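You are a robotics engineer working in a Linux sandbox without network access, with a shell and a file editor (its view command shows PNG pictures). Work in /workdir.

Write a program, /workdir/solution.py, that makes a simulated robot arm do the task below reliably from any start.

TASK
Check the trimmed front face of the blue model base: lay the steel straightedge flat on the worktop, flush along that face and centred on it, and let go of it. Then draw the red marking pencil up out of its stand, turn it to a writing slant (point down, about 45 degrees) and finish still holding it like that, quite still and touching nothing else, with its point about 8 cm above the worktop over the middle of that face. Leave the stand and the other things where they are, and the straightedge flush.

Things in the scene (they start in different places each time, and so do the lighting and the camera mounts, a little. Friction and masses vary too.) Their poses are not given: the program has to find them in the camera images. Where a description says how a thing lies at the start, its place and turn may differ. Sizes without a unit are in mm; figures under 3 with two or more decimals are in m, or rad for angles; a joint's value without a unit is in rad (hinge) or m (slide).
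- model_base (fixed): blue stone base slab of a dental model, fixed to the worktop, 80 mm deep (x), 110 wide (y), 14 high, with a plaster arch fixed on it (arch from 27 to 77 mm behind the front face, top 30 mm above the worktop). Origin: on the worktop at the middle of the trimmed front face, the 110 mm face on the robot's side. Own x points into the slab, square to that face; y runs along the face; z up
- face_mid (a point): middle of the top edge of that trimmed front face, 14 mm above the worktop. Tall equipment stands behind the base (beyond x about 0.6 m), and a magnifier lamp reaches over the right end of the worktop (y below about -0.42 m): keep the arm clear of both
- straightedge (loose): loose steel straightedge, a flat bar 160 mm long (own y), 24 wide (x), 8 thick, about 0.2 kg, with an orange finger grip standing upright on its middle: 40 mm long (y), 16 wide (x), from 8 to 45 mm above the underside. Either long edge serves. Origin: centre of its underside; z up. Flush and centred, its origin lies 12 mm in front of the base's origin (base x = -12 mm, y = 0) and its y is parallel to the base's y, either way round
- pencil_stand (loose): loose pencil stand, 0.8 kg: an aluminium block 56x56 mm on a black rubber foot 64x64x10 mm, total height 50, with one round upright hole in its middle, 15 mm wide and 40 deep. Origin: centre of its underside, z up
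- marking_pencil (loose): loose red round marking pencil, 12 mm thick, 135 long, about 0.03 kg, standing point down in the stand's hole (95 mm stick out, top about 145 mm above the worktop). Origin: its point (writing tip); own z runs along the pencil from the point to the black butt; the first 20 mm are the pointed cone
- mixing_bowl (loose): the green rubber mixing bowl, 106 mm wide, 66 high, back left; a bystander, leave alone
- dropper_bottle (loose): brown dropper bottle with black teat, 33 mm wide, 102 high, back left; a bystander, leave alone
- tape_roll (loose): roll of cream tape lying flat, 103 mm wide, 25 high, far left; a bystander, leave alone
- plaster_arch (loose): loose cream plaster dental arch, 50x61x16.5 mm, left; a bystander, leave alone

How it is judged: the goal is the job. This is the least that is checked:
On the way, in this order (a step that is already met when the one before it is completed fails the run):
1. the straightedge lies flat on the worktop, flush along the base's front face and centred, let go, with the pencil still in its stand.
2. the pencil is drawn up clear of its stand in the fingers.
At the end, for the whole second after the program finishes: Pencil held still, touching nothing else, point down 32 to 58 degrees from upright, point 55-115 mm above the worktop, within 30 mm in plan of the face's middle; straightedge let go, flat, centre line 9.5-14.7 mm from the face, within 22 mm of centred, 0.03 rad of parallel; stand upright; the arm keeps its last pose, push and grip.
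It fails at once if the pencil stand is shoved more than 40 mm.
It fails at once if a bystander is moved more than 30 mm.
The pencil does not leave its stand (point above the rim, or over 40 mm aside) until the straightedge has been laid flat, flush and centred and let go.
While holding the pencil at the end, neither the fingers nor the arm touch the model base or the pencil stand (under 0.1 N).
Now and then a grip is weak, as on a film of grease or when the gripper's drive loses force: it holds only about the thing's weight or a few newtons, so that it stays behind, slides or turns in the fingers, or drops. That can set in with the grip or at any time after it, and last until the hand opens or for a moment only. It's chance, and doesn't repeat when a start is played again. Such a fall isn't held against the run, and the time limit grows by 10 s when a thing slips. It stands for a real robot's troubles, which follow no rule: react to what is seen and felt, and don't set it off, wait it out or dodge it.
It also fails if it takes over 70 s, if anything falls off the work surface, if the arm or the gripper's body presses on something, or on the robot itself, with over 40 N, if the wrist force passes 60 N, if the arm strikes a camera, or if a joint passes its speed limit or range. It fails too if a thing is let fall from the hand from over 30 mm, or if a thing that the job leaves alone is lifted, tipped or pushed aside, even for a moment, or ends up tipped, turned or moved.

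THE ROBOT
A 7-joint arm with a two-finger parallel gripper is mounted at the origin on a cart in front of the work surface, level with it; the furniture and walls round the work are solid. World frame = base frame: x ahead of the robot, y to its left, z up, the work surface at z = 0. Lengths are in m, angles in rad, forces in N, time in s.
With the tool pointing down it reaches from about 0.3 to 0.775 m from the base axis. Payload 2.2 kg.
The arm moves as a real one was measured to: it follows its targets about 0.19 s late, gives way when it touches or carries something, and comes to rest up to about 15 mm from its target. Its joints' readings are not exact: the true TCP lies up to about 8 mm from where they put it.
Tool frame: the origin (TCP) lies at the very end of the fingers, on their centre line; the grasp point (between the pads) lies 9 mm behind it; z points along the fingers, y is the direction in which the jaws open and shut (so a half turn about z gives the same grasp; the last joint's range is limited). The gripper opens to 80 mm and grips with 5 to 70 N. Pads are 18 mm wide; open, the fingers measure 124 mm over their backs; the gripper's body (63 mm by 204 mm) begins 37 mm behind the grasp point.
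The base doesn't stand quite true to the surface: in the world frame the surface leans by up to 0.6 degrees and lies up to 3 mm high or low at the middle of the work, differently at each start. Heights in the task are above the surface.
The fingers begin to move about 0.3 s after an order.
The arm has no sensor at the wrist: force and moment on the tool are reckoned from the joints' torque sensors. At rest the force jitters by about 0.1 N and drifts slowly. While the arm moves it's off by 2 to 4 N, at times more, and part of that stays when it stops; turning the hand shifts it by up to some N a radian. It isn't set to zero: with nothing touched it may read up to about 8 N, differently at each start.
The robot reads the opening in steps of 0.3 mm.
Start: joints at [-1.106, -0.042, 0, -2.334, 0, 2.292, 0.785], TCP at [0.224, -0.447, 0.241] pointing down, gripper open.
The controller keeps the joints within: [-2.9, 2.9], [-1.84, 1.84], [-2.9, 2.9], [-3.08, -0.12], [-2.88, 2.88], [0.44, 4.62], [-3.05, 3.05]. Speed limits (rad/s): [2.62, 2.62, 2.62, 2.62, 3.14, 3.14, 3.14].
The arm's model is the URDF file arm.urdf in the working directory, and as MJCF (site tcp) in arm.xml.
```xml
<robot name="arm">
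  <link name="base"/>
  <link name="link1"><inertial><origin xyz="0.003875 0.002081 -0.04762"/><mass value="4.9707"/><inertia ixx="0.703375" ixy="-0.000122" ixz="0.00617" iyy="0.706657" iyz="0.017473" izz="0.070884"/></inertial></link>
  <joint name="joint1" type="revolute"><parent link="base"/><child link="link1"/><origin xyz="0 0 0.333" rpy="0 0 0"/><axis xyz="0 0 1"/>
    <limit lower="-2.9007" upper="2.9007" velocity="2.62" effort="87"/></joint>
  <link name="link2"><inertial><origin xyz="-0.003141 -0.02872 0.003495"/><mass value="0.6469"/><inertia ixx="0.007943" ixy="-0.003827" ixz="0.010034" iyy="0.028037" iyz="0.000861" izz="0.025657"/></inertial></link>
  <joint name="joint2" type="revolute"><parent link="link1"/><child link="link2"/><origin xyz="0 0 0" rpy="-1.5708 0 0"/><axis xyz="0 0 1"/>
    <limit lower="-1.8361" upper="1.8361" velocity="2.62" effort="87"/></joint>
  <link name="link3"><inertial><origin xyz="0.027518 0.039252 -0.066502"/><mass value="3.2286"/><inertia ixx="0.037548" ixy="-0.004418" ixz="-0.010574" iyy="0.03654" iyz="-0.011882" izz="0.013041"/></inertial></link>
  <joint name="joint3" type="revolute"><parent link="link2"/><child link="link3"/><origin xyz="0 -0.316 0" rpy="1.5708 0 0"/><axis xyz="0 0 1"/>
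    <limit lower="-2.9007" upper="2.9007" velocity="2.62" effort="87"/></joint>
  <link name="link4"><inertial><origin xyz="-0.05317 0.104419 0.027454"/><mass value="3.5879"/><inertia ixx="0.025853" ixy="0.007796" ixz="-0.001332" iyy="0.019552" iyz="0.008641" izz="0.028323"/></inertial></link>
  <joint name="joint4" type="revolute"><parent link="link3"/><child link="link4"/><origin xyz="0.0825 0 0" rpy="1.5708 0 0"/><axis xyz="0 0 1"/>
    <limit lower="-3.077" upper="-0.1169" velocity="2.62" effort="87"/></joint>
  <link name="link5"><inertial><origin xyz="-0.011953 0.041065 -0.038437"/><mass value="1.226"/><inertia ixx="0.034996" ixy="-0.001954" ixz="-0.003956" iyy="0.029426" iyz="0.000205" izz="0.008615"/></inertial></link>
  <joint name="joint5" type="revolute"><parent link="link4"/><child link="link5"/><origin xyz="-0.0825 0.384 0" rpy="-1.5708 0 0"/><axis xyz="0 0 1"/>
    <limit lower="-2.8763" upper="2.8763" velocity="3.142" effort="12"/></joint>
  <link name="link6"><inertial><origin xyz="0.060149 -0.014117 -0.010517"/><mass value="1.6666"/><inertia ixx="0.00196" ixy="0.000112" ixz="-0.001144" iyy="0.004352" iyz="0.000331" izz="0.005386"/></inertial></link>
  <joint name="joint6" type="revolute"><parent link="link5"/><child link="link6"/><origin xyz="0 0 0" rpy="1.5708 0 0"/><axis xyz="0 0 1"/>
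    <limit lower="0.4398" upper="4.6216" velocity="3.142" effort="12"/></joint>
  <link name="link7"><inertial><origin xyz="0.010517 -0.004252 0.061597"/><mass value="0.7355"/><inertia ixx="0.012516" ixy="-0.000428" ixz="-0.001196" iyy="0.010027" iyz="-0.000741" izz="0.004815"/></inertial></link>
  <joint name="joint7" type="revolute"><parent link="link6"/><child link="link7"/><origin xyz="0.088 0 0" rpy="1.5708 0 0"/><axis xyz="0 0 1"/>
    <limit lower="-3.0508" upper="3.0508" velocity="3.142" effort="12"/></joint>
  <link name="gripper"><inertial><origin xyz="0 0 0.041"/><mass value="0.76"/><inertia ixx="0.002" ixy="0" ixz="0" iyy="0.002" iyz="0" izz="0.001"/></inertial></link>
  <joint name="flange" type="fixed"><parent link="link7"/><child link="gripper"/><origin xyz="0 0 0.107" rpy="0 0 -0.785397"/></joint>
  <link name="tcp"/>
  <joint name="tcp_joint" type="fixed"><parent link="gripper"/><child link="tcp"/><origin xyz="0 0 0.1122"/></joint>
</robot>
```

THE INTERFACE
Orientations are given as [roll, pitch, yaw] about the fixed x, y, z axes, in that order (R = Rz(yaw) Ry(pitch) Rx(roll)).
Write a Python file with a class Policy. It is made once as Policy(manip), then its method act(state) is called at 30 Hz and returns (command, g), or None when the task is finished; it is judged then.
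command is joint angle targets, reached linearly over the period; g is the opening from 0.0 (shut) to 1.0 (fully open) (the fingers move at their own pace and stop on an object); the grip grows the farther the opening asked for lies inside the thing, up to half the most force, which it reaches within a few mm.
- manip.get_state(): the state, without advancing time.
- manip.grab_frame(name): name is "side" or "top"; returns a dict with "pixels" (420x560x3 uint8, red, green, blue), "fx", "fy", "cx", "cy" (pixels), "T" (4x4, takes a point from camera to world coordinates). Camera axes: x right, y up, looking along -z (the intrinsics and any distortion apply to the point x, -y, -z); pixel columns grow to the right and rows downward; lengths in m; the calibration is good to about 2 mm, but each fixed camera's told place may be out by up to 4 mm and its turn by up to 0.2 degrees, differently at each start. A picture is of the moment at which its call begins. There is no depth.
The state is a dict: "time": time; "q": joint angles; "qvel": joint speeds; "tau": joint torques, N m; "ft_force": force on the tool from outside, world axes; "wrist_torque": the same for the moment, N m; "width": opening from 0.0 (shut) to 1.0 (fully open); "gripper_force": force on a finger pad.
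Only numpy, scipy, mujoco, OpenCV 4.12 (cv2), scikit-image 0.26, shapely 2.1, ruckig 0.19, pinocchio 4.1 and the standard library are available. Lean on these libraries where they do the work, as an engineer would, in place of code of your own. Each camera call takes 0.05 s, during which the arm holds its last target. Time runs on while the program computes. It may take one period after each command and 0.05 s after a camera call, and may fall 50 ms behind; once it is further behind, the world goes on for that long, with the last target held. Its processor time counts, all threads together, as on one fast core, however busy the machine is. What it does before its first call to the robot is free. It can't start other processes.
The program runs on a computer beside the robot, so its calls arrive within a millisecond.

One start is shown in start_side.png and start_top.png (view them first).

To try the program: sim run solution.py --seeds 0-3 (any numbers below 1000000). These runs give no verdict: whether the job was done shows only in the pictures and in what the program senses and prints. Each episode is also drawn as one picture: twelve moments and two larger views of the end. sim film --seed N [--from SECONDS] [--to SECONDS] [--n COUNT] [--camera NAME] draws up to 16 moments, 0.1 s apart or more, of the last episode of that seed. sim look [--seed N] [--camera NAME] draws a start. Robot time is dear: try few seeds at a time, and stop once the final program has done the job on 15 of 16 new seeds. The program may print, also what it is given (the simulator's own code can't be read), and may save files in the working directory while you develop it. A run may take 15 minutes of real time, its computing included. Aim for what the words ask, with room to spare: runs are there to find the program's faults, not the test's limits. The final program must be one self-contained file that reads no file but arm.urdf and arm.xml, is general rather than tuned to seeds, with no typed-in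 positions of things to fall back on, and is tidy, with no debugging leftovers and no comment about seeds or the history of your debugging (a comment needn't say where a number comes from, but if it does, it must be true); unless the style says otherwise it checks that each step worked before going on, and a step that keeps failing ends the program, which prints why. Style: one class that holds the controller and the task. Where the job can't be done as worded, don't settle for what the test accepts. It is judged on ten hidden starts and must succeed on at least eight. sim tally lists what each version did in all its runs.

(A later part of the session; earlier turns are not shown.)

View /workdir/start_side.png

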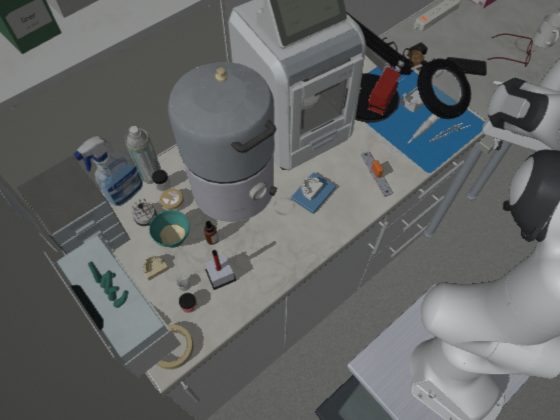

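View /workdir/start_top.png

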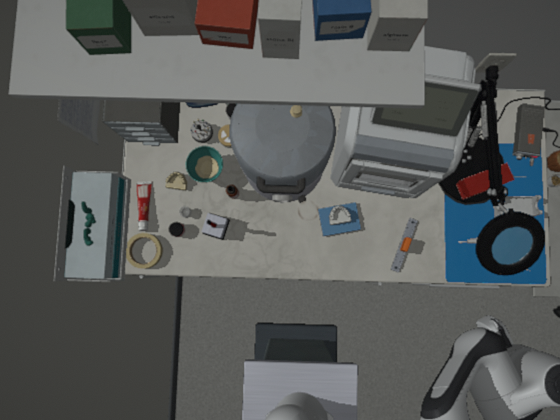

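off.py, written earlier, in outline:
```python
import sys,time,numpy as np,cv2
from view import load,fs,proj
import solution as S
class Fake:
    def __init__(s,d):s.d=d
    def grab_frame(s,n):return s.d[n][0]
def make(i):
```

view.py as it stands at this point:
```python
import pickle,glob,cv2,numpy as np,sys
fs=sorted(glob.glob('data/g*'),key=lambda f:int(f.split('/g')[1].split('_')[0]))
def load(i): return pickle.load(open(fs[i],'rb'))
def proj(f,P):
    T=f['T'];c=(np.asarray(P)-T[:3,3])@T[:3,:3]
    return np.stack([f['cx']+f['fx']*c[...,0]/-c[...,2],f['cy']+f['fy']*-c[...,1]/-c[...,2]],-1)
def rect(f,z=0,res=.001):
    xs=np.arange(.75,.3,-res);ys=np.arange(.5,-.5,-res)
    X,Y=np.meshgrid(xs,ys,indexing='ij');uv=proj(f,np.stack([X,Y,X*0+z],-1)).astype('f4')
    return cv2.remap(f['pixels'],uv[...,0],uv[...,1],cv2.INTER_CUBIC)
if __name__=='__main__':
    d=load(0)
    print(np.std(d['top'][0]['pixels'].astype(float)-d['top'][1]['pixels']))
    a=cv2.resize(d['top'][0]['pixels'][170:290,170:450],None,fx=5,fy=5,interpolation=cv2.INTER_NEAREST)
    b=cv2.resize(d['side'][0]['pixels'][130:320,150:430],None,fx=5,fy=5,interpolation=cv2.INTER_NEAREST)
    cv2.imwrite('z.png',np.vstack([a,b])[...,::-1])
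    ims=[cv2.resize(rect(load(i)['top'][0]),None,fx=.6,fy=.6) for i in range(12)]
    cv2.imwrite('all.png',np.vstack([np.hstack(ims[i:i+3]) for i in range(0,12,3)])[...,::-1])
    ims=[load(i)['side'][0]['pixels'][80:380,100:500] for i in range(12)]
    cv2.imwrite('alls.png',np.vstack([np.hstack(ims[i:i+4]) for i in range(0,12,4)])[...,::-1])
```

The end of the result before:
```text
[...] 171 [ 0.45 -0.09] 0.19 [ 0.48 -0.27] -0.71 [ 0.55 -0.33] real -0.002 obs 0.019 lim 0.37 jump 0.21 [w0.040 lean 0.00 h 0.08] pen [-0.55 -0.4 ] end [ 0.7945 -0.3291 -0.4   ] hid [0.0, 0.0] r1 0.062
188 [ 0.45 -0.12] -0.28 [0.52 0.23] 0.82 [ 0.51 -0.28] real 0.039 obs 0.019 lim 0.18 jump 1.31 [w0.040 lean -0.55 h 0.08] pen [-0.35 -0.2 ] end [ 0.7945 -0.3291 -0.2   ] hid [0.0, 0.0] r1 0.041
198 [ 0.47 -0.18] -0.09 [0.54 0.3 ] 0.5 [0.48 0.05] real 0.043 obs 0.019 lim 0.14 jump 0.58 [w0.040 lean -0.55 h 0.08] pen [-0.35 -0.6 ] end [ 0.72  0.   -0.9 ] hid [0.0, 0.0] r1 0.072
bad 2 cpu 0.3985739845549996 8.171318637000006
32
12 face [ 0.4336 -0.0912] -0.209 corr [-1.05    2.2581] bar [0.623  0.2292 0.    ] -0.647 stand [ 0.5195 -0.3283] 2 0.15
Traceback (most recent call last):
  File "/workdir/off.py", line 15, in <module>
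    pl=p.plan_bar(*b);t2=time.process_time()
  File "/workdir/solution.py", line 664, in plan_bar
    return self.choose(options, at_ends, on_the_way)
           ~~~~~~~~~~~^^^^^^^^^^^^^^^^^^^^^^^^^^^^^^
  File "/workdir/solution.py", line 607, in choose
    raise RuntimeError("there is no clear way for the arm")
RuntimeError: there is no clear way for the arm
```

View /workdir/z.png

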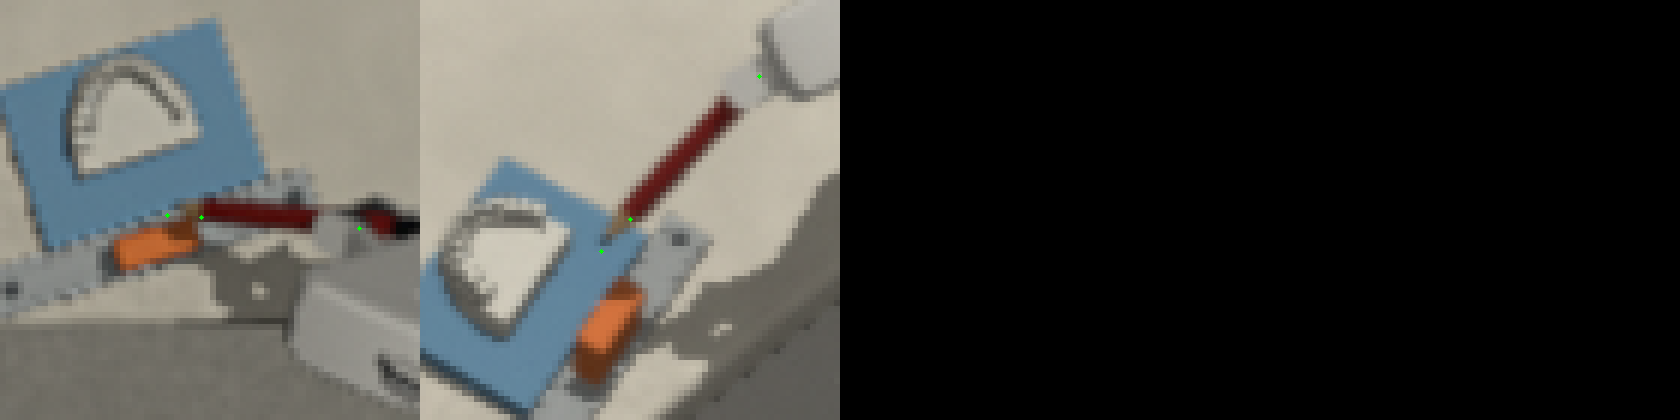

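```bash
cd /workdir; cat > v5.py <<'E'
from off import *
from view import rect
ims=[]
for i in range(12,len(fs)):
    p=make(i);im=rect(load(i)['top'][0],0.0).copy();px=lambda a:(int((.5-a[1])*1e3),int((.75-a[0])*1e3))
    try:
        p.survey();b=p.find_bar();print(i,p.face[:2].round(3),round(p.face_yaw,2),b[0][:2].round(3),round(b[1],2),p.stand[:2].round(3),p.side_correction[:2].round(4))
        cv2.polylines(im,[np.array([px(a) for a in S.placed([[-.012,-.08,0],[-.012,.08,0],[.012,.08,0],[.012,-.08,0]],*b[0][:2],b[1])])],True,(255,0,255),2)
        cv2.circle(im,px(p.face),5,(255,0,0),-1)
        for o in p.obstacles()[1:]:cv2.circle(im,px(o),int(o[2]*1e3),(255,255,0),2)
    except RuntimeError as e:print(i,e)
    cv2.putText(im,str(i),(10,440),0,1.3,(255,255,255),3);ims.append(cv2.resize(im,None,fx=.48,fy=.48,interpolation=cv2.INTER_AREA))
cv2.imwrite('z.png',np.vstack([np.hstack(ims[i:i+4]) for i in range(0,32,4)])[...,::-1])
E
python3 v5.py; wc -l solution.py
```

View /workdir/z.png

```text
12 [ 0.434 -0.091] -0.21 [0.623 0.229] -0.65 [ 0.52  -0.328] [-0.0011  0.0023]
13 [ 0.485 -0.08 ] 0.24 [ 0.428 -0.205] -0.32 [0.462 0.29 ] [-0.0036  0.0043]
14 the straightedge is not in sight, or does not lie grip up
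15 [ 0.532 -0.017] -0.16 [0.511 0.155] -0.71 [ 0.454 -0.317] [0.0043 0.001 ]
16 [ 0.488 -0.071] -0.09 [ 0.525 -0.3  ] 0.3 [0.568 0.178] [-0.0032  0.007 ]
17 [ 0.524 -0.056] -0.28 [ 0.5   -0.279] -0.85 [0.479 0.282] [0.0006 0.0022]
18 [ 0.537 -0.174] -0.1 [0.536 0.22 ] -0.22 [ 0.466 -0.285] [-0.0063  0.0017]
19 [0.434 0.072] -0.29 [ 0.488 -0.174] 0.93 [0.527 0.267] [-0.0028  0.0036]
20 [ 0.43  -0.061] 0.02 [ 0.46  -0.256] 0.78 [0.534 0.228] [-0.0063 -0.0008]
21 [ 0.481 -0.036] -0.27 [ 0.468 -0.159] 0.93 [0.453 0.137] [0.0082 0.0049]
22 [ 0.434 -0.085] 0.1 [ 0.518 -0.255] 1.35 [0.527 0.202] [ 0.0003 -0.0006]
23 [0.466 0.02 ] -0.25 [0.48  0.299] 0.68 [ 0.462 -0.321] [ 0.001  -0.0006]
24 [ 0.486 -0.04 ] 0.0 [0.499 0.168] -1.04 [ 0.466 -0.319] [-0.0064  0.0117]
25 [ 0.423 -0.109] -0.08 [0.5   0.094] 0.34 [ 0.519 -0.251] [-0.0031 -0.0035]
26 [ 0.415 -0.037] 0.14 [ 0.465 -0.252] 0.19 [0.484 0.111] [-0.0033  0.0023]
27 [ 0.502 -0.198] -0.12 [0.505 0.211] 1.13 [ 0.548 -0.348] [ 0.0065 -0.0041]
28 [ 0.529 -0.009] -0.31 [0.522 0.146] -1.16 [ 0.514 -0.333] [-0.0001  0.0016]
29 [ 0.517 -0.103] 0.07 [ 0.459 -0.177] 0.08 [0.579 0.197] [-0.007  -0.0027]
30 [0.444 0.005] -0.15 [0.494 0.227] -0.22 [ 0.439 -0.322] [-0.0024 -0.0014]
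31 [ 0.51  -0.129] -0.02 [0.501 0.096] 0.76 [ 0.456 -0.29 ] [0.0079 0.0063]
32 [0.475 0.032] -0.12 [ 0.514 -0.166] -1.3 [0.448 0.148] [-0.0009  0.0045]
33 [ 0.411 -0.095] -0.16 [0.521 0.222] -0.98 [ 0.499 -0.296] [0.0027 0.0001]
34 [ 0.466 -0.011] 0.1 [ 0.524 -0.296] 0.6 [0.462 0.264] [-0.0002 -0.0045]
35 [ 0.487 -0.173] 0.3 [ 0.417 -0.23 ] 0.06 [0.523 0.145] [ 0.0012 -0.0018]
36 [0.426 0.016] -0.06 [0.511 0.154] 0.55 [ 0.457 -0.207] [-0.0057  0.0009]
37 [0.505 0.024] 0.14 [0.446 0.076] -0.04 [ 0.459 -0.283] [-0.0032  0.0033]
38 [ 0.467 -0.129] 0.09 [ 0.577 -0.266] -0.17 [0.589 0.219] [0.0009 0.0051]
39 [ 0.435 -0.034] -0.13 [ 0.548 -0.17 ] -0.45 [0.489 0.176] [-0.0019 -0.0006]
40 [0.422 0.019] -0.29 [ 0.507 -0.2  ] 1.52 [0.607 0.219] [-0.0093 -0.0026]
41 [0.47  0.057] 0.22 [ 0.439 -0.217] -0.5 [0.575 0.243] [-0.0037  0.0071]
42 [ 0.485 -0.101] 0.13 [0.472 0.105] -0.56 [ 0.528 -0.219] [-0.0031 -0.0015]
43 [ 0.497 -0.117] 0.22 [0.415 0.099] 0.17 [ 0.499 -0.293] [0.0003 0.0076]
952 solution.py
```

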